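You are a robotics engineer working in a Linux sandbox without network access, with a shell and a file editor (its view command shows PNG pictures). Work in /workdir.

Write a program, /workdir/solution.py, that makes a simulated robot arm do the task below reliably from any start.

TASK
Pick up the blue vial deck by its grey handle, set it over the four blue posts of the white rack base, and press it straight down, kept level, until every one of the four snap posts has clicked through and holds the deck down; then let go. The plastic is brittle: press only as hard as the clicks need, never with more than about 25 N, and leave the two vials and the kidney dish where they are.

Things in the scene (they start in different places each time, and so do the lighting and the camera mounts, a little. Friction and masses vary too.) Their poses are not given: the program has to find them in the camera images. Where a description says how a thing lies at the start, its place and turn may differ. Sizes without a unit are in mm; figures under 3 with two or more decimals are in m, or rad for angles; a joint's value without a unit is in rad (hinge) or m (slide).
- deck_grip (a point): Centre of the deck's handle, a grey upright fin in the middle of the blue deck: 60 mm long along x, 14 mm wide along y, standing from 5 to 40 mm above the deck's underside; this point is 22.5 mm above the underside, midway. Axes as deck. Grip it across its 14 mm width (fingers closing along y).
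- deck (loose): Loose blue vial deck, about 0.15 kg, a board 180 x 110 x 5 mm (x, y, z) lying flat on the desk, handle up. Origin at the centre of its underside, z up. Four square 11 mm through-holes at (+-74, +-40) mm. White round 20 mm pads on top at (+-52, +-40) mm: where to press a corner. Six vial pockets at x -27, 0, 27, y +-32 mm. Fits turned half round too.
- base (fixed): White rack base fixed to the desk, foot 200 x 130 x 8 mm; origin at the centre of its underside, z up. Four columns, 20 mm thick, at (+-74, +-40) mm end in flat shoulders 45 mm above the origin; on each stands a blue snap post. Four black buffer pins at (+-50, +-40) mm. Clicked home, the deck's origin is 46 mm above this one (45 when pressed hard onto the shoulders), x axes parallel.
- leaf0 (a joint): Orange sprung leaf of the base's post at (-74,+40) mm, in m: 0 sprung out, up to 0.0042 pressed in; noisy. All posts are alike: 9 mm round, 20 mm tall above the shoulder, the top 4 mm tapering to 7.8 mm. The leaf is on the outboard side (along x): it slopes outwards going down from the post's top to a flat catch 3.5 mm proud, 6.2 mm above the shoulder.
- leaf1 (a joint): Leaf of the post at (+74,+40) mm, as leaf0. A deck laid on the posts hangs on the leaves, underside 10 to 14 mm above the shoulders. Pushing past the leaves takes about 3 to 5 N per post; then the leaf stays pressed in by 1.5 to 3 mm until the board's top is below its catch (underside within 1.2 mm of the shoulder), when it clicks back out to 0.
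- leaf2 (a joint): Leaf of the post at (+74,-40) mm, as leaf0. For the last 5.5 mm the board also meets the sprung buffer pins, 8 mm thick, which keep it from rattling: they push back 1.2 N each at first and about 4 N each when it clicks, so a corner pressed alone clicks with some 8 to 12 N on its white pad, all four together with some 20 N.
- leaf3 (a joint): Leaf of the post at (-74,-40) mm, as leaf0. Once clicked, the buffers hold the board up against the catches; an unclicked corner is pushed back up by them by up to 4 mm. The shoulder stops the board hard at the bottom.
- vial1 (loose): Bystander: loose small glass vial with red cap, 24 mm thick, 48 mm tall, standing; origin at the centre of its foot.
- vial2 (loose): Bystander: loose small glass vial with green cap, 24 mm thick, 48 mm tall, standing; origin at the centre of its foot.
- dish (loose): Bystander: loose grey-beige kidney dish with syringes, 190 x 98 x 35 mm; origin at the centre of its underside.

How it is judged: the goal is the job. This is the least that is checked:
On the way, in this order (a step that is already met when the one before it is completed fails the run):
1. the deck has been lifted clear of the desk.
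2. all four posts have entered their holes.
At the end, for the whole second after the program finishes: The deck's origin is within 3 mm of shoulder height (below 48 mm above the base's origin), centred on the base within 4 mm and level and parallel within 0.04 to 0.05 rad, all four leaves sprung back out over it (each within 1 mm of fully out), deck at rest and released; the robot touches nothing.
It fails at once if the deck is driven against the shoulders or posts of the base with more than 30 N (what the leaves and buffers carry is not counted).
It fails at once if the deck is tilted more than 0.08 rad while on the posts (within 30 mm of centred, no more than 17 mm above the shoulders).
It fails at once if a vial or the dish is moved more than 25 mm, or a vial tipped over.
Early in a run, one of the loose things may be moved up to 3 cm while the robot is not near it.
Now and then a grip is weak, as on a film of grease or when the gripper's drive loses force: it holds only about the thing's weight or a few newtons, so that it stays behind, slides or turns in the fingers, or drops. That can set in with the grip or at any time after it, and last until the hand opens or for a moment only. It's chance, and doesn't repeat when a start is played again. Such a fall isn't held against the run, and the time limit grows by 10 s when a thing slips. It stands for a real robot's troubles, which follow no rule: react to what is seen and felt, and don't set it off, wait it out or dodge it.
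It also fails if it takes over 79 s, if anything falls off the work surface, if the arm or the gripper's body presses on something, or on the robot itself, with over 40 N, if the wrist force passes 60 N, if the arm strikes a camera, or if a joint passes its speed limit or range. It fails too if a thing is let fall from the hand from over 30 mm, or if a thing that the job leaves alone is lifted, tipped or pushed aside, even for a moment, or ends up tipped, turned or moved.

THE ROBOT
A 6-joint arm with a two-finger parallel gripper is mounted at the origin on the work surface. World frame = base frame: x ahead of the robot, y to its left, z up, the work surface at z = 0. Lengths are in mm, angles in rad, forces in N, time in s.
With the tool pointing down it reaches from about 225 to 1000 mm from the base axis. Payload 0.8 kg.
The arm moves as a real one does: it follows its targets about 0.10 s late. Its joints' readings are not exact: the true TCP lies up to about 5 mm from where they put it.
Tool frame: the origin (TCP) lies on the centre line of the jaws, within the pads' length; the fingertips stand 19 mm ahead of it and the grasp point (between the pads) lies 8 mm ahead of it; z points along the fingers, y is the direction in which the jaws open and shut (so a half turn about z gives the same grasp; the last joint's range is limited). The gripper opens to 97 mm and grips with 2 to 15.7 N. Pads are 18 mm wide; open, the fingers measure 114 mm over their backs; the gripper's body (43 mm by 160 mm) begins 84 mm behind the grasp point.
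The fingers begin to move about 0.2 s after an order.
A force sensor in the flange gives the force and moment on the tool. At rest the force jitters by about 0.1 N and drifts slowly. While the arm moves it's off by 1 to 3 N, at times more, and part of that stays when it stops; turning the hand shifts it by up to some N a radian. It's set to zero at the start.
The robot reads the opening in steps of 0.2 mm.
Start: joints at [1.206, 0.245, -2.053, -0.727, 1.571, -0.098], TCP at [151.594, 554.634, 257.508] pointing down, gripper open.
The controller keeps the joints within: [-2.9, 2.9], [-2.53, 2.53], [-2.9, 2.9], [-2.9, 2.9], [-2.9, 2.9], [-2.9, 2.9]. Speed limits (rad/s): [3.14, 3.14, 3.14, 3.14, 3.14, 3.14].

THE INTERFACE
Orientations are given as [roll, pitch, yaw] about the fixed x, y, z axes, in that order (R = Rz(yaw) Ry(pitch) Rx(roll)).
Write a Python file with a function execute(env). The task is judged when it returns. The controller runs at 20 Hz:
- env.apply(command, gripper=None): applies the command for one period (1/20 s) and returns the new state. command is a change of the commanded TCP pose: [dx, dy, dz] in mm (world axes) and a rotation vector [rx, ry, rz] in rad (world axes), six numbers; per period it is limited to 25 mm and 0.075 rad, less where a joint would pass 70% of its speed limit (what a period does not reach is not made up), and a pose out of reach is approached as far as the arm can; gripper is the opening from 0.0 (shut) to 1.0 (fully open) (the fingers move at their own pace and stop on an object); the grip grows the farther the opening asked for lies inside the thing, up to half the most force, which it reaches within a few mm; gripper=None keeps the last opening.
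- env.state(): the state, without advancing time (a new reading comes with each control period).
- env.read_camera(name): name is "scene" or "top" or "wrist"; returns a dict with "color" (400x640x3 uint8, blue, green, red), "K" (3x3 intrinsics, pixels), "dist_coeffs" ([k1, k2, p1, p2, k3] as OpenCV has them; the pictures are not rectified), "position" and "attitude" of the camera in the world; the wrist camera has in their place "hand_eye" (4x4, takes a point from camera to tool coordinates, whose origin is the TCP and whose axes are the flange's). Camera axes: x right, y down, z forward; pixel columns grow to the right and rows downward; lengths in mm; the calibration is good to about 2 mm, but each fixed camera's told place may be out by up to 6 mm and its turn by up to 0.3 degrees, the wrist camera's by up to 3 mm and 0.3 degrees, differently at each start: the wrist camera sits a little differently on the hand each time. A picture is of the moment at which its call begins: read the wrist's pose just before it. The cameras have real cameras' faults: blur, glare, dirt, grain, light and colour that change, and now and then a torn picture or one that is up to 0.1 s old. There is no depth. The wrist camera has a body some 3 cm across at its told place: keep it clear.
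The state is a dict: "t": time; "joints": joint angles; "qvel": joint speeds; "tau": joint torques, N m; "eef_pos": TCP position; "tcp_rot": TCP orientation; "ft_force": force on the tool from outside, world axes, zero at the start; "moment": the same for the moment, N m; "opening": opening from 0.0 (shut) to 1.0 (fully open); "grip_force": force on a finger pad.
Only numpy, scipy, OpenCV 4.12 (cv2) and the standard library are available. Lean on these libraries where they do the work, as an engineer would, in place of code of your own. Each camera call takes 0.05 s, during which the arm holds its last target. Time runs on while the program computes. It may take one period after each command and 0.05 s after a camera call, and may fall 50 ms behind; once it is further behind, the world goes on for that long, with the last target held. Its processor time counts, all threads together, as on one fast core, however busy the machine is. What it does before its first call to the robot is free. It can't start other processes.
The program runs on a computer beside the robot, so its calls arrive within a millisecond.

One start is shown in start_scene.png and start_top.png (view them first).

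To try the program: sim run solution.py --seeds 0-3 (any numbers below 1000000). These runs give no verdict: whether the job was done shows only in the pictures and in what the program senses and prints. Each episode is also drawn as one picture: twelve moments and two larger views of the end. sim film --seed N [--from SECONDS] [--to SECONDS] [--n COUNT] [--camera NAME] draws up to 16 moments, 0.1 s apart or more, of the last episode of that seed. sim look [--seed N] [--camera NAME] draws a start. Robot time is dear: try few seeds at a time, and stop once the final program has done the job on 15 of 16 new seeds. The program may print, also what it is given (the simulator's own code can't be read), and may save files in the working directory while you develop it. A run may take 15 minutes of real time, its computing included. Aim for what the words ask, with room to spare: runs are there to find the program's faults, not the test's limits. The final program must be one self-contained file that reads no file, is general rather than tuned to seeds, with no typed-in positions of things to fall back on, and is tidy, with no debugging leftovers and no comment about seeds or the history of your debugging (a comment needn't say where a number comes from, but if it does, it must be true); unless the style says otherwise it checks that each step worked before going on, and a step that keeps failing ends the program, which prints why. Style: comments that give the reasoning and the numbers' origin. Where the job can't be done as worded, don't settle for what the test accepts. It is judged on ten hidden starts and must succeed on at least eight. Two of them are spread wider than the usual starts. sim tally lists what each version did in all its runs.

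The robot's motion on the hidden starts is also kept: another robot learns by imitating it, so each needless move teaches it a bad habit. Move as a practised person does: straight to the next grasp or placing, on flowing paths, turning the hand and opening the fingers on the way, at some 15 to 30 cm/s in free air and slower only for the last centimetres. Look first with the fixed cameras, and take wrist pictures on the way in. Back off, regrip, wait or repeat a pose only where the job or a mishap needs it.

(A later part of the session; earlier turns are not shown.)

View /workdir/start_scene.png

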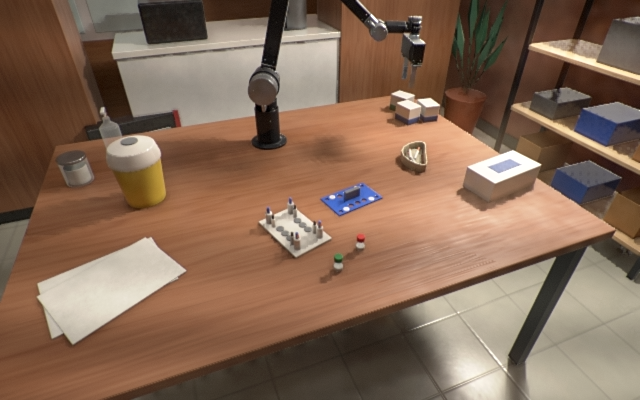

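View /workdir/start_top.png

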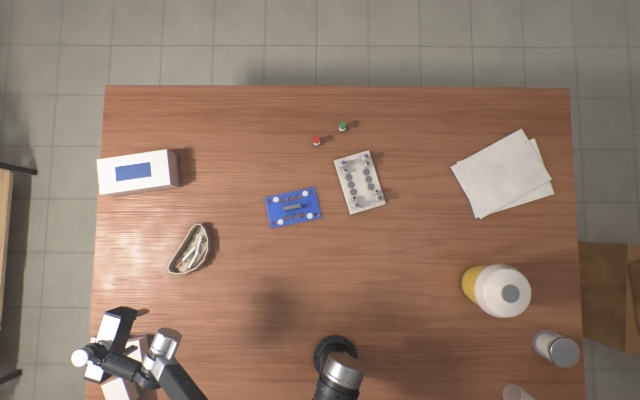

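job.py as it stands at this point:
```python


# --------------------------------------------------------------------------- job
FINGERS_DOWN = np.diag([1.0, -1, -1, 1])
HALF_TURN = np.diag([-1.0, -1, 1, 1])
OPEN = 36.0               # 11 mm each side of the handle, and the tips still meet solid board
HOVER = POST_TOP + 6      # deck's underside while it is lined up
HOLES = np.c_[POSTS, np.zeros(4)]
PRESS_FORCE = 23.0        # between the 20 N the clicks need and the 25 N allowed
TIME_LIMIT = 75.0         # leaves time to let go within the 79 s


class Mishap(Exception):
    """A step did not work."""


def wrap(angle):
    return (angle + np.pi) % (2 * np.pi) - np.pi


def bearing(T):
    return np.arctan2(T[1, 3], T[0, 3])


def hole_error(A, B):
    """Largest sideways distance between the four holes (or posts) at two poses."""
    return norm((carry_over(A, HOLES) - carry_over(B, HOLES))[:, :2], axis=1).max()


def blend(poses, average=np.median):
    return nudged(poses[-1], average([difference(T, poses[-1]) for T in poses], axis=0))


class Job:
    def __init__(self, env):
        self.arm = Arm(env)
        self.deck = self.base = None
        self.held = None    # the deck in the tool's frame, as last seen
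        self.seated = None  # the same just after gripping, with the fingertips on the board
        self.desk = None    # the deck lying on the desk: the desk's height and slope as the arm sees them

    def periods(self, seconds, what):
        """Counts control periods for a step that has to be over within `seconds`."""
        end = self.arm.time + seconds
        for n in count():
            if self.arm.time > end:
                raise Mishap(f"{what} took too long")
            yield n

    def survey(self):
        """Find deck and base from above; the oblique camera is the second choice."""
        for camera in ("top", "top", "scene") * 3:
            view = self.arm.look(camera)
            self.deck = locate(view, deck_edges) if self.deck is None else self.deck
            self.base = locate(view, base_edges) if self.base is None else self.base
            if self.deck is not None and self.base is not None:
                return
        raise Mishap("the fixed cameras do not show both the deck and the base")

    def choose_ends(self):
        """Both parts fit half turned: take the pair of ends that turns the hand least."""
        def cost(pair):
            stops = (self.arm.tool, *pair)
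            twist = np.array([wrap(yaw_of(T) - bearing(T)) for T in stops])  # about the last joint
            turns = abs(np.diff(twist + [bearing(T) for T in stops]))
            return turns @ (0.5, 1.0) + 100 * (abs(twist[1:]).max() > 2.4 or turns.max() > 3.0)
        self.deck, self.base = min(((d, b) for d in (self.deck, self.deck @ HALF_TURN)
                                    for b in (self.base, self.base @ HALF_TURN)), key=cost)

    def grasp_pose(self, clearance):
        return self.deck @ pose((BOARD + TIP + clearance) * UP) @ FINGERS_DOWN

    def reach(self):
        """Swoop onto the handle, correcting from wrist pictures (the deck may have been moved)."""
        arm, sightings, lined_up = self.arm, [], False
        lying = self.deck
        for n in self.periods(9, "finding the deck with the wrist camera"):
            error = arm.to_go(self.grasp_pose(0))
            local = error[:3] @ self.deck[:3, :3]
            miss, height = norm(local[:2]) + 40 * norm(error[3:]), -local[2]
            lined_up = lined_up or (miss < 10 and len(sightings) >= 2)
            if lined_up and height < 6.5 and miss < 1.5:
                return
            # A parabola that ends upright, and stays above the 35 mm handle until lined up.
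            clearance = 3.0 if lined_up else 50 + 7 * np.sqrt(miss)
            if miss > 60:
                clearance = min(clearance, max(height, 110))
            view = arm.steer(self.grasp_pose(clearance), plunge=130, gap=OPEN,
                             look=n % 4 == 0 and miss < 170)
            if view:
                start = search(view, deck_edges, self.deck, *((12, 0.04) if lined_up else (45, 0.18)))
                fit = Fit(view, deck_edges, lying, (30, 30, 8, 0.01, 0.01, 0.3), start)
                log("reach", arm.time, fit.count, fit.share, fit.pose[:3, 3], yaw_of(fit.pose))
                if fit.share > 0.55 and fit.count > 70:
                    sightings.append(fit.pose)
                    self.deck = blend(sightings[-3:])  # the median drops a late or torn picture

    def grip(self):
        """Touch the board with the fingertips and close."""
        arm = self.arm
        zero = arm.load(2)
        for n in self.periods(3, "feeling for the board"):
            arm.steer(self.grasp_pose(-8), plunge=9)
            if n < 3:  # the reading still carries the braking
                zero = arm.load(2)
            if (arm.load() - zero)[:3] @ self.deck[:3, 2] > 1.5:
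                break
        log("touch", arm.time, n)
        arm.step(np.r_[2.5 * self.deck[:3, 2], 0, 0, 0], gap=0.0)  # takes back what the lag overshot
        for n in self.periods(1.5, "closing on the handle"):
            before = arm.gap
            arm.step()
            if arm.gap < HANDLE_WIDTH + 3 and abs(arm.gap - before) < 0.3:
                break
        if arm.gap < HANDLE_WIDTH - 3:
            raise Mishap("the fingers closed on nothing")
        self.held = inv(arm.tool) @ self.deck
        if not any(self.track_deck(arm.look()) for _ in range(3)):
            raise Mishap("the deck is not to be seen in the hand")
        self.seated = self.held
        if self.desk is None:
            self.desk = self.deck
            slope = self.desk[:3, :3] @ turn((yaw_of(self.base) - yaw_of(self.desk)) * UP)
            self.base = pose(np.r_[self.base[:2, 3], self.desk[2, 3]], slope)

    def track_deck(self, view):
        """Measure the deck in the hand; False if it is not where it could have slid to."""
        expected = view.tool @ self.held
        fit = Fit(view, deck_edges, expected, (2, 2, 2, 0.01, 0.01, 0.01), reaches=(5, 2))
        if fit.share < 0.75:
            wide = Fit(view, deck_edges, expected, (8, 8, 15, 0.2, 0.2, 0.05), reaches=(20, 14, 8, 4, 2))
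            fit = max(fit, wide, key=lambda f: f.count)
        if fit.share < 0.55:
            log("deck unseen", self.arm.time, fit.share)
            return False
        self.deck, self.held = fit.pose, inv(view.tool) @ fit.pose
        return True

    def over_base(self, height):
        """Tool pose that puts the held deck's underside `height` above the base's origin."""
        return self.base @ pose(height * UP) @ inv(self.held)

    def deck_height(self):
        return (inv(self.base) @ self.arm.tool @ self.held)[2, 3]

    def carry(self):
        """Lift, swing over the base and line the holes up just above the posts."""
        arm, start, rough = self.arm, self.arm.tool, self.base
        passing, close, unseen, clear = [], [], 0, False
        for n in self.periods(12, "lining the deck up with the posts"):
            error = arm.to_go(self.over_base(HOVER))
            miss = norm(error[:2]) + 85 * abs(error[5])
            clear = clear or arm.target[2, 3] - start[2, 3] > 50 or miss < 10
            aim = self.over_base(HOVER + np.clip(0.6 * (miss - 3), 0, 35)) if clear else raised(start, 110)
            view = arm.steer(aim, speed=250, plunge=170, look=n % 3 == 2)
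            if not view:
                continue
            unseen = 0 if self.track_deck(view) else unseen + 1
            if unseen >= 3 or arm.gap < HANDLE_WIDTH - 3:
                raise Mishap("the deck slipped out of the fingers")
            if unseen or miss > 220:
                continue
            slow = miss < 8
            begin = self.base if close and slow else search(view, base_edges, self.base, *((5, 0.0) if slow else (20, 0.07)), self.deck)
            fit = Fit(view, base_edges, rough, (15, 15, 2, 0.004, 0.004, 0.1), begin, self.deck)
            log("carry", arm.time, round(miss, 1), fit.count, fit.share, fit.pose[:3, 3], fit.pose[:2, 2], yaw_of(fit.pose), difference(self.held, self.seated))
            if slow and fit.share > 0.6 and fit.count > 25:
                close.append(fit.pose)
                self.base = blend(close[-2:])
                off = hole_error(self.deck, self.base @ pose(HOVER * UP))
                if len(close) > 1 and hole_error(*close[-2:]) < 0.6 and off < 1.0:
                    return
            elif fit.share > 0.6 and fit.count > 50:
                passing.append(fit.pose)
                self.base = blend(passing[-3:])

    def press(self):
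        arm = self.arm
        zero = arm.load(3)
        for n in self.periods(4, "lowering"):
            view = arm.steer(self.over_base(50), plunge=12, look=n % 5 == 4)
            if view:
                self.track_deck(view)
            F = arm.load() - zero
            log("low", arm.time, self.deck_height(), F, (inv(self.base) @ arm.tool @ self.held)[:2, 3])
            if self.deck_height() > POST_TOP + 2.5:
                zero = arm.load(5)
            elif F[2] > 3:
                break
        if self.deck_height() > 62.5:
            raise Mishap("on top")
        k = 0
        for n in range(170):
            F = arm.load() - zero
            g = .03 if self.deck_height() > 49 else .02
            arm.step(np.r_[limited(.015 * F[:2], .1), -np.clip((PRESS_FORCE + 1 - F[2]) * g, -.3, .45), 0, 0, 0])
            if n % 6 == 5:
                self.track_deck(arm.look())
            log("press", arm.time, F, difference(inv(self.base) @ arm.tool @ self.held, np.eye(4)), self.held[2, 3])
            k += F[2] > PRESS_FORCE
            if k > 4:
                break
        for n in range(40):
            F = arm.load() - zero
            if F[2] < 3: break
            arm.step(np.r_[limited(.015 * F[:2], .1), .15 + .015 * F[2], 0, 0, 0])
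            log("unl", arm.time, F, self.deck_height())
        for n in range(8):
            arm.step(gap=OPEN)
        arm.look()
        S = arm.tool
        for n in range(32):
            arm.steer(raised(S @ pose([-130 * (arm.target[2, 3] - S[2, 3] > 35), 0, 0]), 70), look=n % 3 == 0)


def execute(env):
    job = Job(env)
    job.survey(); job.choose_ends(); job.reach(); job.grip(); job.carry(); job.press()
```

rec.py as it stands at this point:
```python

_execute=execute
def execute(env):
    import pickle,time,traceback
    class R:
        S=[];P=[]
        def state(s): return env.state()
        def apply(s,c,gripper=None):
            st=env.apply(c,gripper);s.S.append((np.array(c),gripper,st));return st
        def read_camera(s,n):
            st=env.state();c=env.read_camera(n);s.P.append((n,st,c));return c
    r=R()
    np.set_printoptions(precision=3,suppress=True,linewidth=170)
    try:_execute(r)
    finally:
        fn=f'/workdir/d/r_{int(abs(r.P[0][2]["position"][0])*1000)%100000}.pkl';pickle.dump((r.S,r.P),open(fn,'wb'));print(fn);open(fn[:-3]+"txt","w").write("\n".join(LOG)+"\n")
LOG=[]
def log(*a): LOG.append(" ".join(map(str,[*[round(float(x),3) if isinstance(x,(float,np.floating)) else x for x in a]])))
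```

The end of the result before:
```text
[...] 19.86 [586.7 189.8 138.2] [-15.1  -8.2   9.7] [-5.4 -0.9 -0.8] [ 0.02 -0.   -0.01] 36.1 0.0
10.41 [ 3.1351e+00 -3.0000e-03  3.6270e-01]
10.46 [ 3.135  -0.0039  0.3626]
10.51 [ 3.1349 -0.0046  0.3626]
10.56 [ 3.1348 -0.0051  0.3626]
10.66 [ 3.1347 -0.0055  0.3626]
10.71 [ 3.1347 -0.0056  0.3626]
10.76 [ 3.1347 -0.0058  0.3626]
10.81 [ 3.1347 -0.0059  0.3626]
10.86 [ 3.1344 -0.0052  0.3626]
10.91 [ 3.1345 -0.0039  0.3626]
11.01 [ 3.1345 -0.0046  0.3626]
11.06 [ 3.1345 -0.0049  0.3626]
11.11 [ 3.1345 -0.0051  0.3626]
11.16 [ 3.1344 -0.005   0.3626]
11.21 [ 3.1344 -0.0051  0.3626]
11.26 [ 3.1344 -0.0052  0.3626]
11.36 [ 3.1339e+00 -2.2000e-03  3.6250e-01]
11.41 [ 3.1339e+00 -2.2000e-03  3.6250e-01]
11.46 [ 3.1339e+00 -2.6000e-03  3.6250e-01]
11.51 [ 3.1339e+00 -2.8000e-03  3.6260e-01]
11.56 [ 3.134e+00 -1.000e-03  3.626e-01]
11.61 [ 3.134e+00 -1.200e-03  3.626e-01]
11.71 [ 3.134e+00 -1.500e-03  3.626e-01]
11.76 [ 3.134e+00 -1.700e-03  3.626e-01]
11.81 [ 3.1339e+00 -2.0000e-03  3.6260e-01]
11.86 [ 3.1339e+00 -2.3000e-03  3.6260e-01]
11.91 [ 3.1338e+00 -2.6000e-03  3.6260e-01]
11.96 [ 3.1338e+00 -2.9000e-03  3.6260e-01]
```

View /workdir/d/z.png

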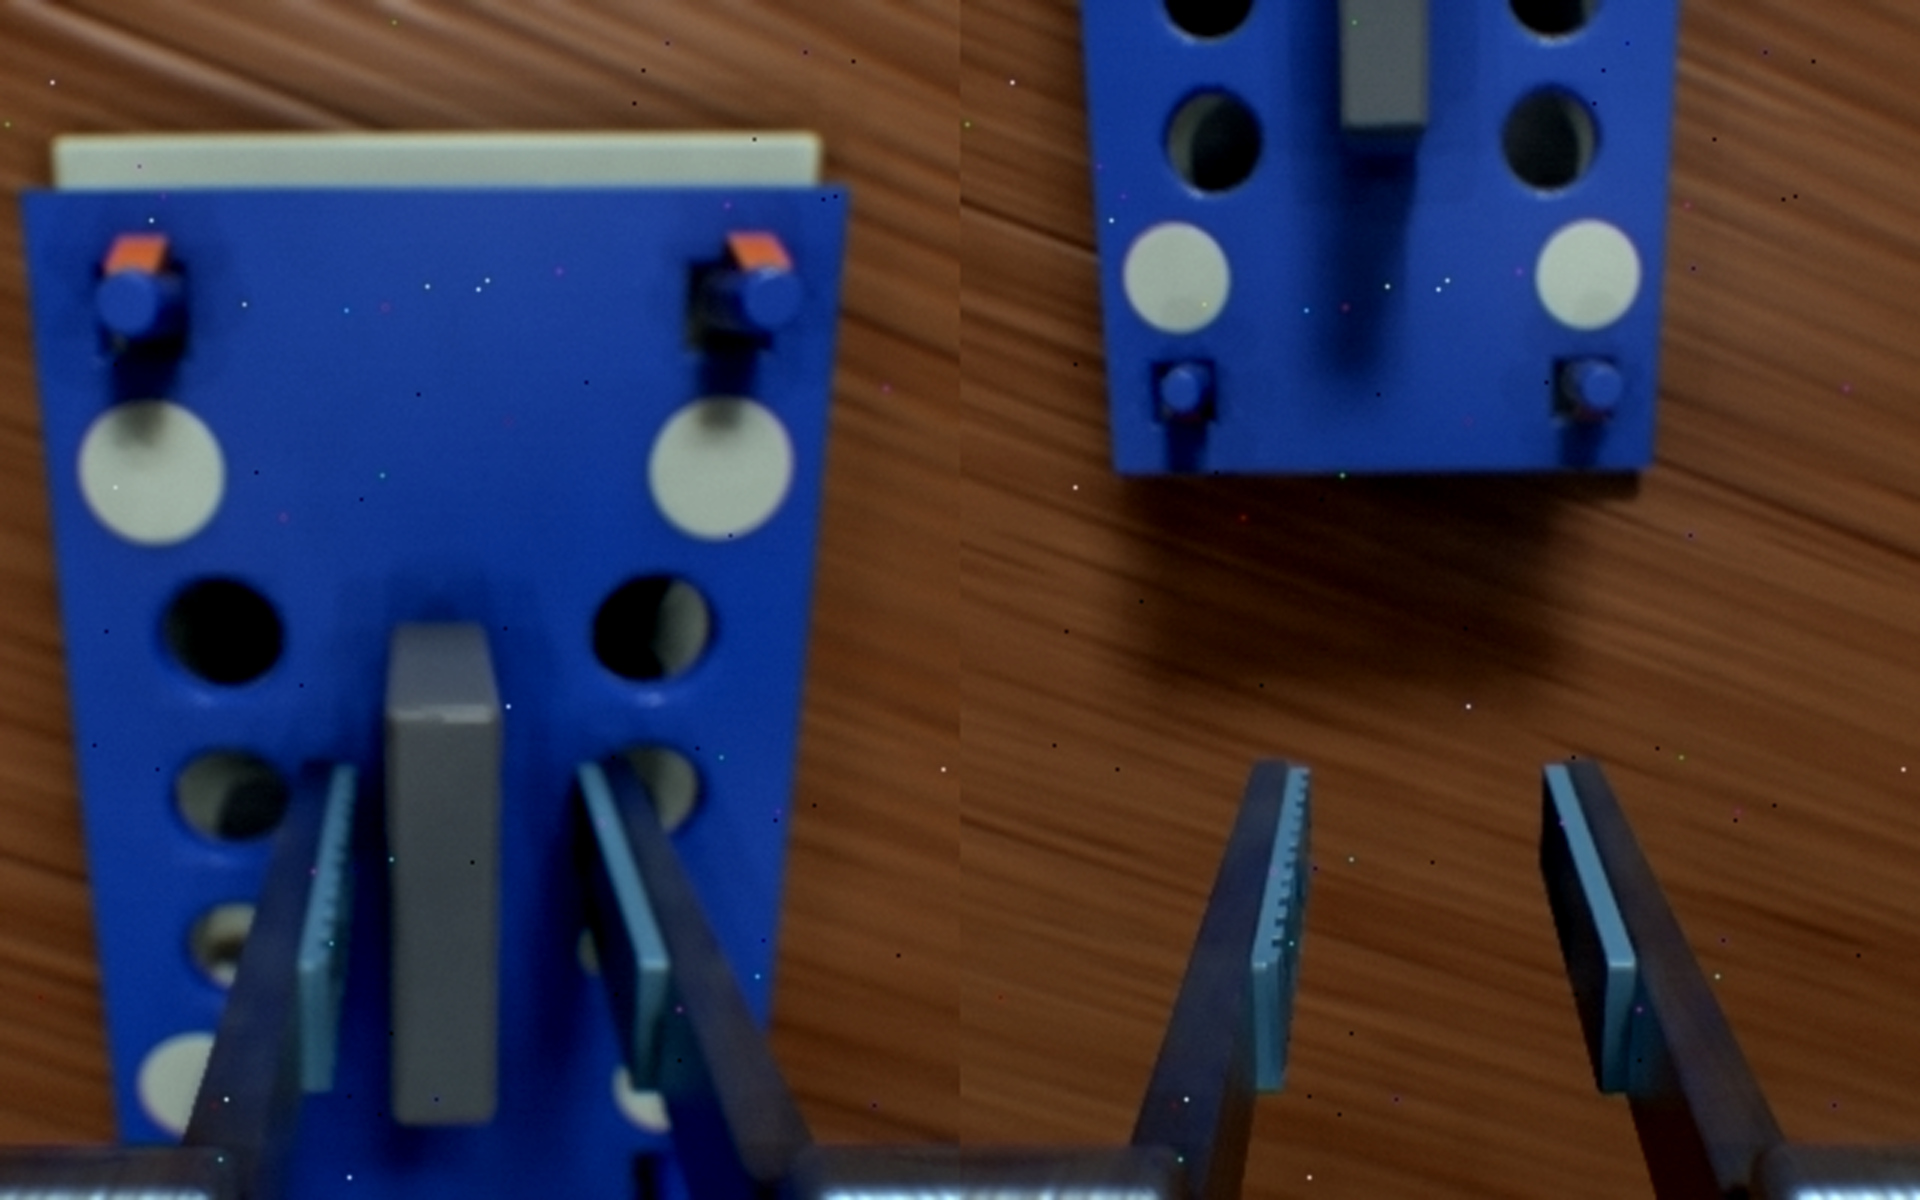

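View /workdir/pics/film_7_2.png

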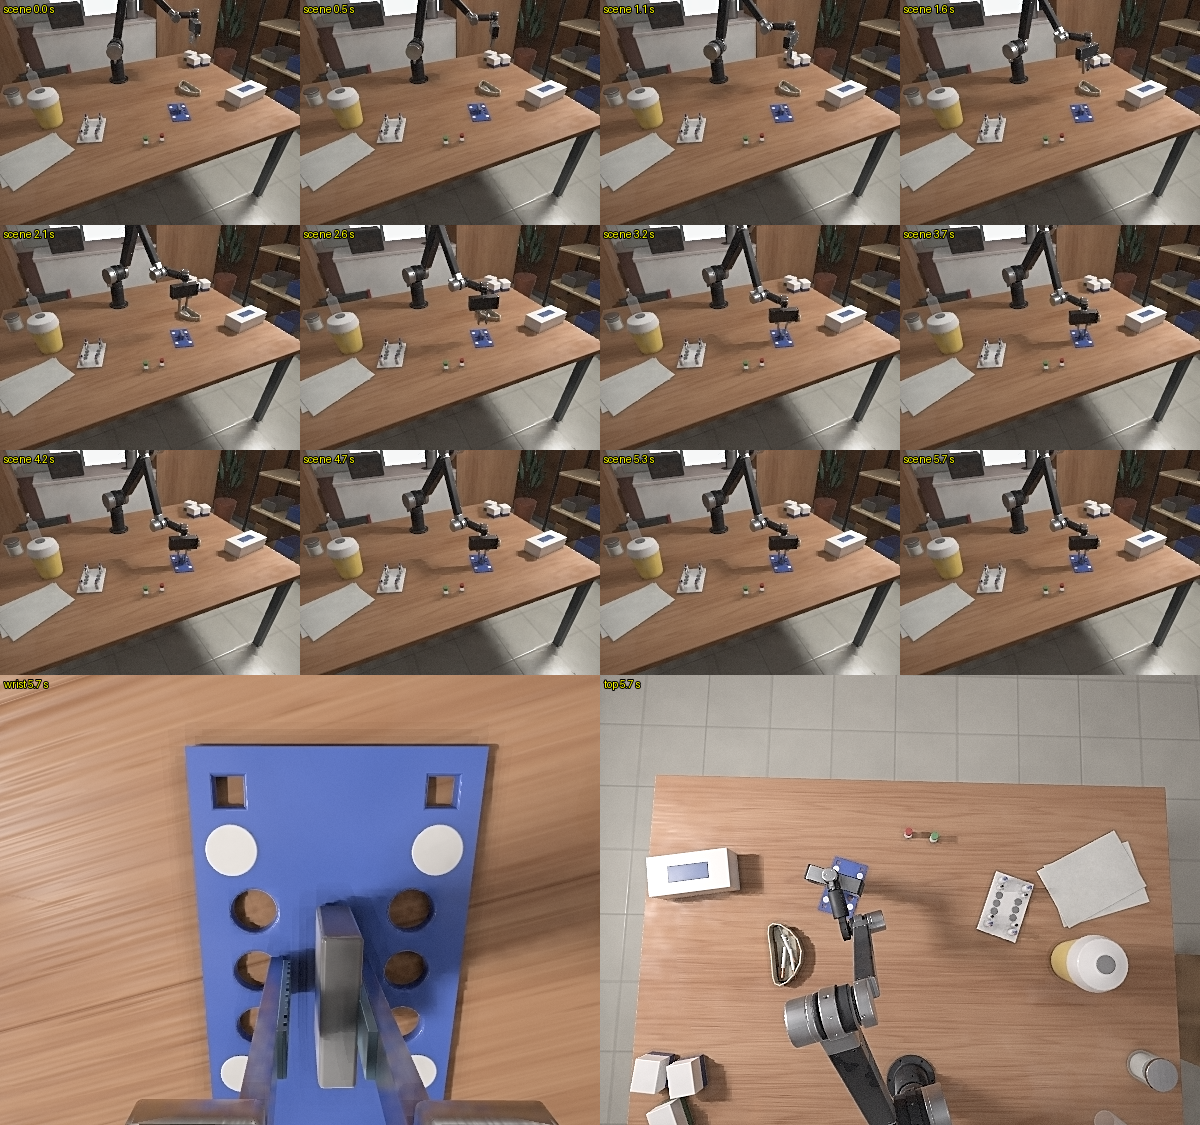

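```bash
cd /workdir; python3 - <<'E'
s=open('job.py').read()
head=s[:s.index("    def grip(self)")]
head=head.replace('''OPEN = 36.0               # 11 mm each side of the handle, and the tips still meet solid board
''','''OPEN = 40.0               # 13 mm to spare on each side of the handle
LOOSE = HANDLE_WIDTH + 1  # centres the handle but lets the fingers slide along it
''').replace('''PRESS_FORCE = 23.0        # between the 20 N the clicks need and the 25 N allowed
TIME_LIMIT = 75.0         # leaves time to let go within the 79 s
''','''# Least and most force of a press: what the task says the clicks need, and a
# little more, which with the arm's overshoot still stays within its 25 N.
HANDLE_PRESS, CORNER_PRESS = (20.0, 23.0), (12.0, 15.0)
LAST_TRY = 62.0           # s; a try begun later could not end within the 79 s
''').replace('''        self.desk = None    # the deck lying on the desk: the desk's height and slope as the arm sees them
''','''        self.desk = None    # where the deck lay: gives the desk's height and slope as the arm sees them
        self.bottom = None  # the deck's pose while pressed onto the shoulders
''').replace('''            view = arm.steer(self.grasp_pose(clearance), plunge=130, gap=OPEN,
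                             look=n % 4 == 0 and miss < 170)
''','''            astride = lined_up and height < 15 and miss < 3
            view = arm.steer(self.grasp_pose(clearance), plunge=130, gap=LOOSE if astride else OPEN,
                             look=n % 4 == 0 and miss < 170 and not astride)
''').replace("clearance = 3.0 if","clearance = 3.5 if")
open('job.py','w').write(head+'''    def grip(self):
        """Grip the handle so deep that the fingertips stand on the board.

        Friction alone cannot pass on 20 N; the tips can, and they help keep the
        deck level. The fingers are all but shut first, as they jam if they have to
        scrape over the board.
        """
        arm, normal = self.arm, self.deck[:3, 2]
        for n in self.periods(3.5, "feeling for the board"):
            closing = arm.gap > LOOSE + 3
            arm.steer(self.grasp_pose(3.5 if closing else -8), plunge=9, gap=LOOSE)
            if n < 2 or closing:  # the reading still carries the braking
                zero = arm.load(2)
            elif (arm.load() - zero)[:3] @ normal > 2.0:
                break
        log("touch", arm.time, n)
        arm.step(np.r_[2.0 * normal, 0, 0, 0], gap=0.0)  # takes back what the lag overshot
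        for _ in range(5):  # the fingers obey 0.2 s late
            arm.step()
        self.held = inv(arm.tool) @ self.deck
        if not any(self.track_deck(arm.look()) for _ in range(3)) or not self.holding():
            raise Mishap("the handle is not between the fingers")
        self.seated = self.held
        log("seated", self.held[:3, 3], arm.gap, arm.state["grip_force"])
        if self.desk is None:
            self.desk = self.deck
            slope = self.desk[:3, :3] @ turn((yaw_of(self.base) - yaw_of(self.desk)) * UP)
            self.base = pose(np.r_[self.base[:2, 3], self.desk[2, 3]], slope)

    def holding(self):
        return self.held is not None and self.arm.gap > HANDLE_WIDTH - 3

    def track_deck(self, view):
        """Measure the deck in the hand; False if the picture does not show it there."""
        fit = Fit(view, deck_edges, view.tool @ self.held, (2, 2, 2, 0.015, 0.015, 0.01), reaches=(5, 2))
        # In a weak grip it slides along the fingers or swings about the pads.
        for slide, swing in ((0, 0), (12, 0), (4, 0.2), (4, -0.2)):
            if fit.share < 0.75:
                guess = view.tool @ pose(slide * UP, turn((0, swing, 0))) @ self.held
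                wide = Fit(view, deck_edges, guess, (8, 8, 15, 0.2, 0.2, 0.05), reaches=(16, 9, 4, 2))
                fit = wide if wide.count > 1.15 * fit.count else fit
        if fit.share < 0.5:
            log("deck unseen", self.arm.time, fit.share)
            return False
        self.deck, self.held = fit.pose, inv(view.tool) @ fit.pose
        return True

    def slip(self):
        """How far the deck has slid (mm) and turned (rad) in the hand since it was gripped."""
        change = difference(self.held, self.seated)
        return norm(change[:3]), norm(change[3:])

    def over_base(self, height):
        """Tool pose that puts the held deck's underside `height` above the base's origin."""
        return self.base @ pose(height * UP) @ inv(self.held)

    def hole_heights(self, deck=None):
        """Heights of the deck's underside at its holes, above the base's origin."""
        deck = self.arm.tool @ self.held if deck is None else deck
        return carry_over(inv(self.base) @ deck, HOLES)[:, 2]

    def on_posts(self):
        return hole_error(self.deck, self.base) < 4 and 40 < self.hole_heights(self.deck).max() < POST_TOP - 2

    def carry(self):
        """Lift, swing over the base and line the holes up just above the posts.

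        The posts' tips leave only 1.6 mm of play, less than the arm's and the camera's
        errors. These cancel when deck and base are measured in the same picture: the
        base shows beside the deck on the way in, and at the end past its edge and
        through its holes.
        """
        arm, start, rough = self.arm, self.arm.tool, self.base
        # Rise above the 48 mm vials before moving across; near the base, above the posts.
        near = norm((self.deck - self.base)[:2, 3]) < 240
        safe_height, clear = POST_TOP + 5 if near else 50, False
        passing, close, unseen, slipped = [], [], 0, 0
        for n in self.periods(10, "lining the deck up with the posts"):
            error = arm.to_go(self.over_base(HOVER))
            miss = norm(error[:2]) + norm(POSTS[0]) * norm(error[3:])
            clear = clear or self.hole_heights(arm.target @ self.held).min() > safe_height
            if clear:
                aim = self.over_base(HOVER + np.clip(0.6 * (miss - 3), 0, 35))
            else:
                aim = raised(start, 110 if miss > 10 else 20)
            view = arm.steer(aim, speed=250, plunge=170, look=n % 3 == 2)
            if not self.holding():
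                raise Mishap("the deck slipped out of the fingers")
            if n > 8 and norm((arm.load() - arm.load(5))[:3]) > 10:  # moving alone gives some 3 N
                raise Mishap("the deck caught on something")
            if not view:
                continue
            unseen = 0 if self.track_deck(view) else unseen + 1
            slid, turned = self.slip()
            slipped = slipped + 1 if slid > 12 or turned > 0.15 else 0  # less is simply allowed for
            if slipped >= 2 or unseen >= 6:
                raise Mishap("the deck is slipping in the fingers")
            if unseen or miss > 220:
                continue
            slow = miss < 8  # from here on, a picture 0.1 s old hardly matters
            guess = search(view, base_edges, self.base, *((5, 0) if slow else (20, 0.07)), self.deck)
            fit = max((Fit(view, base_edges, rough, (15, 15, 2, 0.004, 0.004, 0.1), T, self.deck)
                       for T in (self.base, guess)), key=lambda f: f.count)
            log("carry", arm.time, round(miss, 1), fit.count, fit.share, fit.pose[:3, 3], fit.pose[:2, 2], yaw_of(fit.pose), slid, turned, arm.state["grip_force"])
            if slow and fit.share > 0.55 and fit.count > 25:
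                close.append(fit.pose)
                self.base = blend(close[-2:])
                off = hole_error(self.deck, self.base @ pose(HOVER * UP))
                if len(close) > 1 and hole_error(*close[-2:]) < 0.7 and off < 1.5:
                    return
            elif fit.share > 0.55 and fit.count > 50:
                passing.append(fit.pose)
                self.base = blend(passing[-3:])

    def sink(self, aim, depth):
        """One period `depth` mm down, holding the hand over `aim`.

        Joint friction drags a slow hand a millimetre off line, so the command leans
        against the measured error; the lean is bounded, lest it load the posts.
        """
        arm = self.arm
        self.lean = limited(0.92 * self.lean + 0.25 * (aim - arm.tool)[:2, 3], 2.0)
        error = arm.to_go(aim)
        arm.step(np.r_[limited(error[:2] + self.lean, 0.6), -depth, limited(error[3:], 0.003)])

    def lower(self, dodge):
        """Lower the deck until it hangs on the leaves; False if it stops on a post's tip."""
        arm, self.lean = self.arm, np.zeros(2)
        aim = self.base @ pose((*dodge, POST_TOP)) @ inv(self.held)
        self.zero = arm.load(5)
        for n in self.periods(6, "lowering the deck"):
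            self.sink(aim, 0.7)
            if n % 4 == 3:
                self.track_deck(arm.look())
            if not self.holding():
                raise Mishap("the deck slipped out of the fingers")
            heights, load = self.hole_heights(), arm.load(2) - self.zero
            log("low", arm.time, heights, load, (inv(self.base) @ arm.tool @ self.held)[:2, 3])
            if heights.max() < POST_TOP - 2.5:
                if load[2] > 2 or heights.mean() < SHOULDER + 13:
                    return True
            # One end alone on a tip takes little force: the deck swings in the fingers at 0.2 N m.
            elif heights.min() < POST_TOP + 2 and (load[2] > (1.8 if norm(load[3:5]) > 0.15 else 3)
                                                   or np.ptp(heights) > 4):
                return False

    def thread(self):
        """Get all four posts into their holes, trying a millimetre aside after two misses."""
        for dodge in ((0, 0), (0, 0), (0, 1), (0, -1), (1, 0), (-1, 0)):
            self.carry()
            if self.lower(dodge):
                return
            print("The deck stopped on a post's tip; lining it up again.")
        raise Mishap("the posts do not enter the holes")

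    def push(self, aim, least, most):
        """Push down until the shoulders stop the board, or with `most` N at the outside.

        The buffers give way over 1 mm for 3 N more; if 3 N bring under 0.25 mm, the
        board is on the shoulders, 1.2 mm past the clicks, and more would be useless.
        """
        arm, self.lean, trace = self.arm, np.zeros(2), []
        for n in self.periods(12, "pressing"):
            force, z = (arm.load(2) - self.zero)[2], arm.tool[2, 3]
            trace.append((force, z))
            earlier = [height for f, height in trace if f < force - 3]
            if force > most or (force > least and earlier and earlier[-1] - z < 0.25):
                log("pushed", arm.time, force, earlier[-1] - z)
                return
            # Slower as the force grows: the arm (some 9 N/mm) runs on for 0.15 s.
            self.sink(aim, min(0.5, 0.025 * (most + 2.5 - force)))
            if self.held is not None and n % 6 == 5:
                self.track_deck(arm.look())
                log("press", arm.time, arm.load(2) - self.zero, difference(inv(self.base) @ self.deck, np.eye(4)), self.held[2, 3])
                if force > 6 and self.hole_heights().max() > POST_TOP - 1:
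                    raise Mishap("a post has not entered its hole")

    def press(self):
        """Press the deck home by its handle and note where the bottom is."""
        arm = self.arm
        self.push(self.base @ pose(SHOULDER * UP) @ inv(self.seated), *HANDLE_PRESS)
        seen = [self.deck for _ in range(3) if self.track_deck(arm.look())]
        self.bottom = blend(seen) if seen else arm.tool @ self.held
        log("bottom", self.hole_heights(self.bottom), arm.state["ft_force"][2] - self.zero[2])

    def let_go(self, rise):
        """Take the load off, open and draw back along the fingers; look at the deck on the way."""
        arm, start = self.arm, self.arm.tool
        aim, self.held, sightings = start @ pose(-rise * UP), None, []
        for n in count():
            up = (inv(arm.tool) @ start)[2, 3]
            # The tips must leave the board before they spread, and the pads the handle before they hurry.
            free = arm.gap > HANDLE_WIDTH + 1 or n > 10
            done = norm(arm.to_go(aim)[:3]) < 1.5
            view = arm.steer(aim, plunge=150 if free else 16, look=done,
                             gap=OPEN if up > 2 or n > 10 else LOOSE + 2)
            if view:
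                fit = Fit(view, deck_edges, self.deck, (5, 5, 5, 0.05, 0.05, 0.05))
                sightings += [fit.pose] if fit.share > 0.55 else []
                log("after", arm.time, fit.share, self.hole_heights(fit.pose))
            if len(sightings) == 3:
                self.deck = blend(sightings)
                return True
            if n > 35:
                return False

    def loose_corners(self):
        """Corners that their leaves do not hold down, highest first.

        The far leaves hide behind their posts, so this goes by the board: off the
        shoulders, a held corner springs back 1.2 mm to its catch, a free one up to 4 mm more.
        """
        now, pressed = self.hole_heights(self.deck), self.hole_heights(self.bottom)
        log("check", now, now - pressed)
        loose = (now - pressed > 2.6) | (now > SHOULDER + 3.5)
        return [corner for corner in np.argsort(-now) if loose[corner]]

    def press_corner(self, corner):
        """Click one corner with the shut fingertips on its white pad."""
        arm = self.arm
        pad = self.deck @ pose((*PADS[corner], BOARD + TIP)) @ FINGERS_DOWN
        pad[:3, :3] = (self.base @ FINGERS_DOWN)[:3, :3]
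        for _ in self.periods(5, "reaching the pad"):
            error = arm.to_go(raised(pad, 5))
            if norm(error[:3]) < 0.4:
                break
            beside = norm(error[:2]) > 6  # until then, stay above handle and posts
            arm.steer(raised(pad, 45 if beside else 5), plunge=100, gap=0.0)
        self.zero = arm.load(3)
        self.push(pad, *CORNER_PRESS)

    def put_back(self):
        """Set a badly held deck down where it lay, the one place known to be free."""
        arm = self.arm
        place = max((self.desk, self.desk @ HALF_TURN), key=lambda T: T[:3, 0] @ arm.tool[:3, 0])
        start, zero = arm.tool, arm.load(5)
        for n in range(160):
            aim = place @ inv(self.held)
            error = arm.to_go(aim)
            miss = norm(error[:2]) + norm(POSTS[0]) * abs(error[5])
            landing = miss < 10 and error[2] > -15
            if not self.holding() or landing and ((arm.load() - zero)[2] > 3 or error[2] > 3):
                return
            zero = zero if landing else arm.load(5)
            if miss > 120 and self.hole_heights().min() < POST_TOP + 3:
                aim = raised(start, 80)  # off the posts first
            else:
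                aim = raised(aim, np.clip(2 * (miss - 10), -4, 95))
            view = arm.steer(aim, speed=220, plunge=25 if landing else 130, look=n % 4 == 3)
            if view:
                self.track_deck(view)

    def recover(self):
        """Empty the hand without dropping anything, and find the deck again."""
        arm = self.arm
        if self.holding() and self.desk is not None and not self.on_posts():
            self.put_back()
        if self.holding() and self.let_go(45):
            return
        self.held = None
        near = np.r_[self.deck[:2, 3], self.base[2, 3]]
        # From 200 mm up the wrist camera takes in the whole place where it was last seen.
        lookout = pose(near + 200 * UP, turn(yaw_of(arm.tool) * UP)) @ FINGERS_DOWN
        halt = nudged(arm.target, arm.velocity * norm(arm.velocity[:3]) / 1000)
        for aim, cameras in ((halt, ("wrist",)), (lookout, ("wrist", "wrist", "top", "scene"))):
            while norm(arm.to_go(aim)[:3]) > 2 or arm.speed > 15:
                low = aim is lookout and arm.target[2, 3] < near[2] + 110  # fingers still among things
                arm.steer(raised(arm.target, 50) if low else aim, gap=OPEN)
            for camera in cameras:
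                view = arm.look(camera)
                found = locate_fallen(view, near) if view.on_wrist else locate(view, deck_edges)
                if found is not None:
                    self.deck = found
                    return
        raise Mishap("the deck is nowhere to be seen with its handle up")

    def attempt(self):
        self.choose_ends()
        self.reach()
        self.grip()
        if not self.on_posts():
            self.thread()
            if self.slip()[1] > 0.05:  # a slanted hand would press off centre
                raise Mishap("the deck turned in the fingers on the way")
        self.press()
        for _ in range(5):
            if not self.let_go(50):  # leaves the fingertips 15 mm above the handle
                raise Mishap("the deck is not to be seen after pressing")
            loose = self.loose_corners()
            if self.on_posts() and not loose:
                return
            # With a corner still hanging on its leaf, pressing another alone would tilt the deck.
            if not self.on_posts() or self.hole_heights(self.deck).max() > SHOULDER + 8:
                raise Mishap("the deck did not go down past the leaves")
            print("A corner has not clicked; pressing its pad.")
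            self.press_corner(loose[0])
        self.let_go(50)
        raise Mishap("a corner will not click")

    def run(self):
        self.survey()
        for _ in range(5):
            try:
                return self.attempt()
            except Mishap as mishap:
                print(f"At {self.arm.time:.1f} s: {mishap}.")
                self.recover()
            if self.arm.time > LAST_TRY:
                raise Mishap("no time is left for another try")
        raise Mishap("five tries failed")


def execute(env):
    try:
        Job(env).run()
        print("Done: the deck is held down at all four posts.")
    except Mishap as mishap:
        print(f"Giving up: {mishap}.")
''')
s=open('job.py').read()
s=s.replace("""shoulders

    def periods""","""shoulders
        self.zero = None    # the force sensor's reading just before a contact: it drifts
        self.lean = np.zeros(2)

    def periods""").replace("""                zero = arm.load(2)
            elif (arm.load() - zero)""","""                self.zero = arm.load(2)
            elif (arm.load() - self.zero)""").replace("dodge","aside")
open('job.py','w').write(s)
s=open('rec.py').read()
s=s.replace("    try:_execute(r)\n","""    try:
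        _execute(r);log('END',env.state()['t'])
        a=Arm(r);T=a.tool@pose([-150,0,0])
        for i in range(24):a.steer(T)
        a.look()
""")
open('rec.py','w').write(s)
E
cat > mk.sh <<'E'
cat head.py vis.py coarse.py arm.py job.py rec.py $1 > dev.py
E
sh mk.sh; sim run dev.py --seeds 1-4; cat d/r_26787.txt; grep -E '^(touch|seated|press|pushed|bottom|after|check|deck)' $(ls -t d/r_*.txt | head -4|grep -v 26787) -h
```

```text
seed 1: ran (19.32 s, 0.12 s of it while the program computed)
  peaks (forces smoothed over 0.04 s; joint_speed as a share of its limit): {'wrist_N': 24.14, 'joint_speed': 0.22}
  printed:
    Done: the deck is held down at all four posts.
    /workdir/d/r_15521.pkl
seed 2: ran (19.04 s, 0.24 s of it while the program computed)
  peaks (forces smoothed over 0.04 s; joint_speed as a share of its limit): {'wrist_N': 20.71, 'joint_speed': 0.21}
  printed:
    At 5.0 s: the deck slipped out of the fingers.
    Done: the deck is held down at all four posts.
    /workdir/d/r_26787.pkl
seed 3: ran (16.5 s, 0.1 s of it while the program computed)
  peaks (forces smoothed over 0.04 s; joint_speed as a share of its limit): {'wrist_N': 22.53, 'joint_speed': 0.26}
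  printed:
    Done: the deck is held down at all four posts.
    /workdir/d/r_40869.pkl
seed 4: ran (15.37 s, 0.12 s of it while the program computed)
  peaks (forces smoothed over 0.04 s; joint_speed as a share of its limit): {'wrist_N': 23.62, 'joint_speed': 0.2}
  printed:
    Done: the deck is held down at all four posts.
    /workdir/d/r_18069.pkl
seed 1 drawn, picture: /workdir/pics/film_11_1.png
seed 2 drawn, picture: /workdir/pics/film_11_2.png
seed 3 drawn, picture: /workdir/pics/film_11_3.png
seed 4 drawn, picture: /workdir/pics/film_11_4.png
4 run
locate deck_edges 0.941 0.99 [583.833 220.139   0.001] -0.284
locate base_edges 0.899 0.993 [ 543.805 -300.638   -0.   ] -0.327
reach 2.0 187 0.921 [595.525 229.396   6.497] -0.283
reach 2.3 246 0.939 [609.882 219.203   2.65 ] -0.328
reach 2.608 199 0.952 [595.192 229.174   4.82 ] -0.28
reach 2.858 180 0.957 [594.357 229.364   3.739] -0.277
reach 3.108 164 0.953 [594.112 229.404   3.756] -0.277
touch 4.208 17
seated [ 0.239 -0.149 23.683] 14.007 8.795
fallen 184 0.868 [593.604 229.578   3.889] 0.012
reach 5.642 191 0.97 [593.505 229.505   3.721] -0.279
reach 5.892 184 0.989 [593.378 229.477   3.774] -0.28
reach 6.142 169 0.955 [593.136 229.527   3.802] -0.279
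touch 7.292 16
seated [-1.573 -0.209 23.642] 14.007 9.025
carry 9.642 208.8 56 0.659 [ 536.855 -323.51     3.46 ] [-0.009 -0.001] -0.341 0.128 0.006 7.849
carry 9.842 183.2 121 0.829 [ 540.983 -301.77     4.163] [-0.01   0.002] -0.327 0.129 0.006 7.849
carry 10.042 120.9 116 0.823 [ 540.702 -301.268    3.823] [-0.014  0.006] -0.332 0.116 0.006 7.849
carry 10.242 59.8 126 0.947 [ 538.482 -319.767    4.754] [-0.011  0.002] -0.33 0.106 0.005 7.849
carry 10.442 20.6 37 1.0 [ 539.445 -302.488    3.118] [-0.008 -0.   ] -0.323 0.183 0.007 7.85
carry 10.642 3.0 43 0.878 [ 539.286 -301.888    2.861] [-0.007  0.001] -0.322 0.148 0.005 7.85
carry 10.842 0.8 54 0.947 [ 539.247 -301.548    3.277] [-0.006  0.001] -0.322 0.158 0.005 7.85
carry 11.042 0.2 53 0.93 [ 539.374 -301.628    3.435] [-0.006  0.   ] -0.322 0.172 0.006 7.85
low 11.092 [72.505 72.48  71.816 71.79 ] [ 0.186  0.022  0.121  0.007 -0.003  0.002] [1.221 0.253]
low 11.142 [72.396 72.415 71.74  71.76 ] [-0.015  0.22   0.227 -0.004 -0.005 -0.   ] [1.19  0.121]
low 11.192 [71.72  71.75  71.222 71.252] [-0.026  0.137  0.497 -0.007 -0.013 -0.003] [0.993 0.076]
low 11.292 [70.312 70.417 69.912 70.017] [-0.267  0.098  0.667 -0.    -0.007 -0.005] [ 1.062 -0.023]
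low 11.342 [69.792 69.901 69.403 69.513] [-0.386  0.151  0.36  -0.002  0.001 -0.003] [ 1.086 -0.053]
low 11.392 [69.495 69.619 69.033 69.157] [-0.473  0.001  0.267 -0.006  0.001 -0.004] [ 1.227 -0.099]
low 11.442 [69.187 69.331 68.618 68.762] [-0.527 -0.167  0.38  -0.006  0.002 -0.01 ] [ 1.401 -0.278]
low 11.542 [68.236 68.657 67.623 68.044] [-0.425 -0.173  0.162 -0.008  0.003 -0.005] [ 1.653 -0.728]
low 11.592 [67.839 68.262 67.208 67.631] [-0.26   0.205 -0.188 -0.003  0.003 -0.003] [ 1.693 -0.821]
low 11.642 [67.662 68.102 66.921 67.361] [-0.065  0.582 -0.153 -0.006 -0.014 -0.01 ] [ 1.844 -0.866]
low 11.692 [67.002 67.437 66.291 66.726] [-0.04   0.274  0.109 -0.006 -0.019 -0.009] [ 1.445 -0.749]
low 11.792 [64.79  64.997 64.367 64.573] [ 0.026  0.394  0.44  -0.002 -0.002 -0.002] [ 0.082 -0.395]
low 11.842 [63.9   64.082 63.632 63.814] [ 0.227  0.531  0.419 -0.001  0.008  0.001] [-0.412 -0.249]
low 11.892 [63.318 63.492 63.093 63.267] [ 0.161  0.171  0.208  0.004  0.01  -0.001] [-0.599 -0.2  ]
low 11.942 [62.716 62.889 62.498 62.672] [ 0.138  0.045  0.54  -0.001  0.002 -0.003] [-0.581 -0.205]
low 12.042 [60.973 61.095 60.89  61.012] [ 0.131  0.11   0.905 -0.007 -0.    -0.001] [-0.709 -0.178]
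low 12.092 [60.223 60.36  60.249 60.386] [-0.034  0.211  0.482 -0.008 -0.     0.004] [-0.831 -0.23 ]
low 12.142 [59.795 59.934 59.796 59.935] [ 0.099  0.285 -0.091 -0.019 -0.034  0.007] [-0.752 -0.248]
low 12.192 [59.218 59.356 59.219 59.358] [ 0.374  0.3    0.272 -0.034 -0.074  0.009] [-0.71  -0.256]
low 12.292 [58.499 58.761 56.972 57.233] [ 0.577  0.148  0.582 -0.041 -0.082  0.01 ] [-0.42  -0.312]
press 12.642 [-2.245  1.468  8.208  0.25   0.453 -0.011] [ 0.695 -0.48  56.343 -0.004  0.003 -0.002] 23.624
press 12.992 [-5.067  3.449 12.01   0.65   0.895 -0.017] [ 1.103 -0.578 55.426 -0.003  0.016 -0.003] 23.689
press 13.342 [-0.791  1.052  7.821  0.079  0.182 -0.002] [ 0.752 -0.645 53.004 -0.006  0.047 -0.002] 23.874
press 13.692 [-4.516  1.462 12.725  0.212  0.861 -0.001] [-0.462 -0.59  50.823 -0.008  0.057 -0.002] 23.847
press 14.042 [-4.699  2.5   14.784  0.352  1.006  0.029] [-0.648 -0.677 49.581 -0.008  0.043 -0.   ] 23.714
press 14.392 [-4.811  2.259 14.069  0.286  0.973 -0.   ] [-1.651 -0.621 47.711 -0.008  0.013 -0.002] 23.577
press 14.742 [-5.564  3.186 16.548  0.484  1.127  0.01 ] [-1.583 -0.654 46.491 -0.007  0.005 -0.001] 23.572
press 15.092 [-5.302  3.524 18.683  0.524  0.963 -0.007] [-1.099 -0.746 45.679 -0.008 -0.004 -0.002] 23.575
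pushed 15.192 20.332 0.196
bottom [45.57  46.335 44.934 45.699] 21.333
after 16.292 0.876 [46.754 47.609 45.581 46.436]
after 16.392 0.852 [46.931 47.889 45.699 46.657]
after 16.492 0.875 [46.771 47.517 45.777 46.523]
check [46.803 47.659 45.634 46.491] [1.233 1.324 0.7   0.791]
END 16.492
touch 5.617 20
seated [-0.515 -2.432 22.985] 14.007 8.674
press 12.617 [-2.167  0.321 10.069  0.015  0.429 -0.021] [ 0.586  0.231 55.82   0.006  0.006  0.001] 22.992
press 12.967 [-3.215 -0.47  10.86  -0.158  0.725 -0.014] [ 1.182 -0.091 54.672  0.005  0.008  0.001] 22.968
press 13.317 [-4.449 -1.783 12.987 -0.378  1.014  0.009] [ 1.236 -0.149 53.47   0.004  0.008  0.001] 22.995
press 13.667 [-2.264 -0.868 10.292 -0.171  0.663  0.014] [ 0.911 -0.065 50.745  0.005  0.042  0.001] 23.19
press 14.017 [-7.022 -2.603 11.417 -0.468  1.233 -0.009] [-0.424  0.099 47.915  0.003  0.023  0.001] 23.227
press 14.367 [-7.893 -3.199 15.54  -0.546  1.423 -0.009] [-0.454  0.104 46.132  0.004  0.012  0.001] 22.997
press 14.717 [-4.496 -1.195 16.986 -0.208  0.81   0.003] [ 0.296  0.095 45.243  0.006  0.002  0.001] 22.941
press 15.067 [-5.287 -1.709 18.974 -0.154  0.875  0.018] [ 0.912  0.053 44.986  0.005 -0.001  0.002] 22.941
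press 15.417 [-8.125 -2.538 20.73  -0.27   1.441 -0.004] [ 1.227  0.022 44.836  0.005 -0.002  0.002] 22.937
pushed 15.467 21.892 0.204
bottom [45.265 44.781 44.855 44.371] 23.008
after 16.567 0.898 [47.674 46.495 46.153 44.974]
after 16.667 0.888 [47.563 46.409 46.335 45.181]
after 16.767 0.899 [47.491 46.442 46.353 45.304]
check [47.564 46.409 46.335 45.181] [2.299 1.628 1.48  0.809]
touch 3.917 14
seated [-0.74  -0.613 25.761] 14.007 9.441
press 8.767 [-4.189  1.452 11.414  0.29   0.917 -0.077] [ 1.148  0.013 55.935 -0.001  0.02   0.001] 25.699
press 9.117 [-4.417  1.199 13.689  0.275  0.936 -0.099] [ 1.192  0.021 54.661 -0.001  0.019  0.   ] 25.625
press 9.467 [-2.281  1.225 10.209  0.225  0.601 -0.068] [ 0.867 -0.013 51.928 -0.001  0.049  0.002] 25.719
press 9.817 [-6.52   2.612 14.799  0.427  1.233  0.025] [-0.322 -0.054 49.563 -0.003  0.051  0.003] 25.727
press 10.167 [-6.689  2.708 14.042  0.428  1.131  0.   ] [-0.443 -0.07  47.542 -0.003  0.027  0.003] 25.71
press 10.517 [-10.14    3.745  19.691   0.552   1.715   0.029] [-0.404 -0.063 46.22  -0.004  0.011  0.003] 25.593
press 10.867 [-7.109  2.385 19.287  0.261  1.139 -0.004] [ 0.333 -0.08  45.54  -0.004  0.002  0.002] 25.591
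press 11.217 [-7.823  2.69  21.578  0.235  1.303 -0.029] [ 0.812 -0.078 45.348 -0.004 -0.     0.002] 25.57
pushed 11.467 22.73 0.142
bottom [45.097 45.53  45.053 45.486] 23.316
after 12.617 0.872 [46.787 47.108 45.853 46.174]
after 12.717 0.876 [47.105 47.582 46.096 46.573]
after 12.817 0.86 [46.783 47.087 45.806 46.11 ]
check [46.787 47.108 45.853 46.174] [1.69  1.578 0.8   0.688]
touch 5.1 20
seated [-0.365 -0.53  21.886] 14.007 10.242
press 9.95 [-0.593  0.086 11.671  0.005  0.245  0.007] [ 0.385 -0.117 55.552  0.001 -0.005  0.001] 21.938
press 10.3 [-1.469 -0.87  12.954 -0.139  0.444  0.006] [ 0.684 -0.022 54.068 -0.    -0.003  0.001] 21.959
press 10.65 [-1.867 -0.169  9.122 -0.043  0.533  0.017] [ 0.43   0.304 52.324  0.     0.012  0.002] 21.924
press 11.0 [-2.298 -0.356 11.507 -0.116  0.733 -0.004] [ 0.747  0.375 50.464 -0.001  0.031  0.002] 22.032
press 11.35 [-5.905  0.826  8.906  0.151  0.989  0.012] [-0.594  0.257 47.862 -0.002  0.017  0.002] 22.016
press 11.7 [-8.948 -0.507 17.775 -0.062  1.649  0.016] [-0.544  0.275 46.29  -0.001  0.011  0.002] 21.926
press 12.05 [-5.619 -0.656 18.982 -0.1    1.033  0.007] [ 0.095  0.266 45.467 -0.001 -0.001  0.002] 21.879
press 12.4 [-6.545 -1.651 21.985 -0.187  1.209  0.022] [ 0.471  0.336 45.245 -0.001 -0.003  0.002] 21.873
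pushed 12.4 21.985 0.142
bottom [45.443 45.459 44.975 44.991] 21.999
after 13.75 0.852 [46.953 46.98  45.483 45.51 ]
after 13.85 0.868 [46.988 47.007 45.646 45.665]
after 13.95 0.874 [46.974 47.033 45.633 45.691]
check [46.989 47.011 45.642 45.665] [1.546 1.552 0.667 0.673]
```

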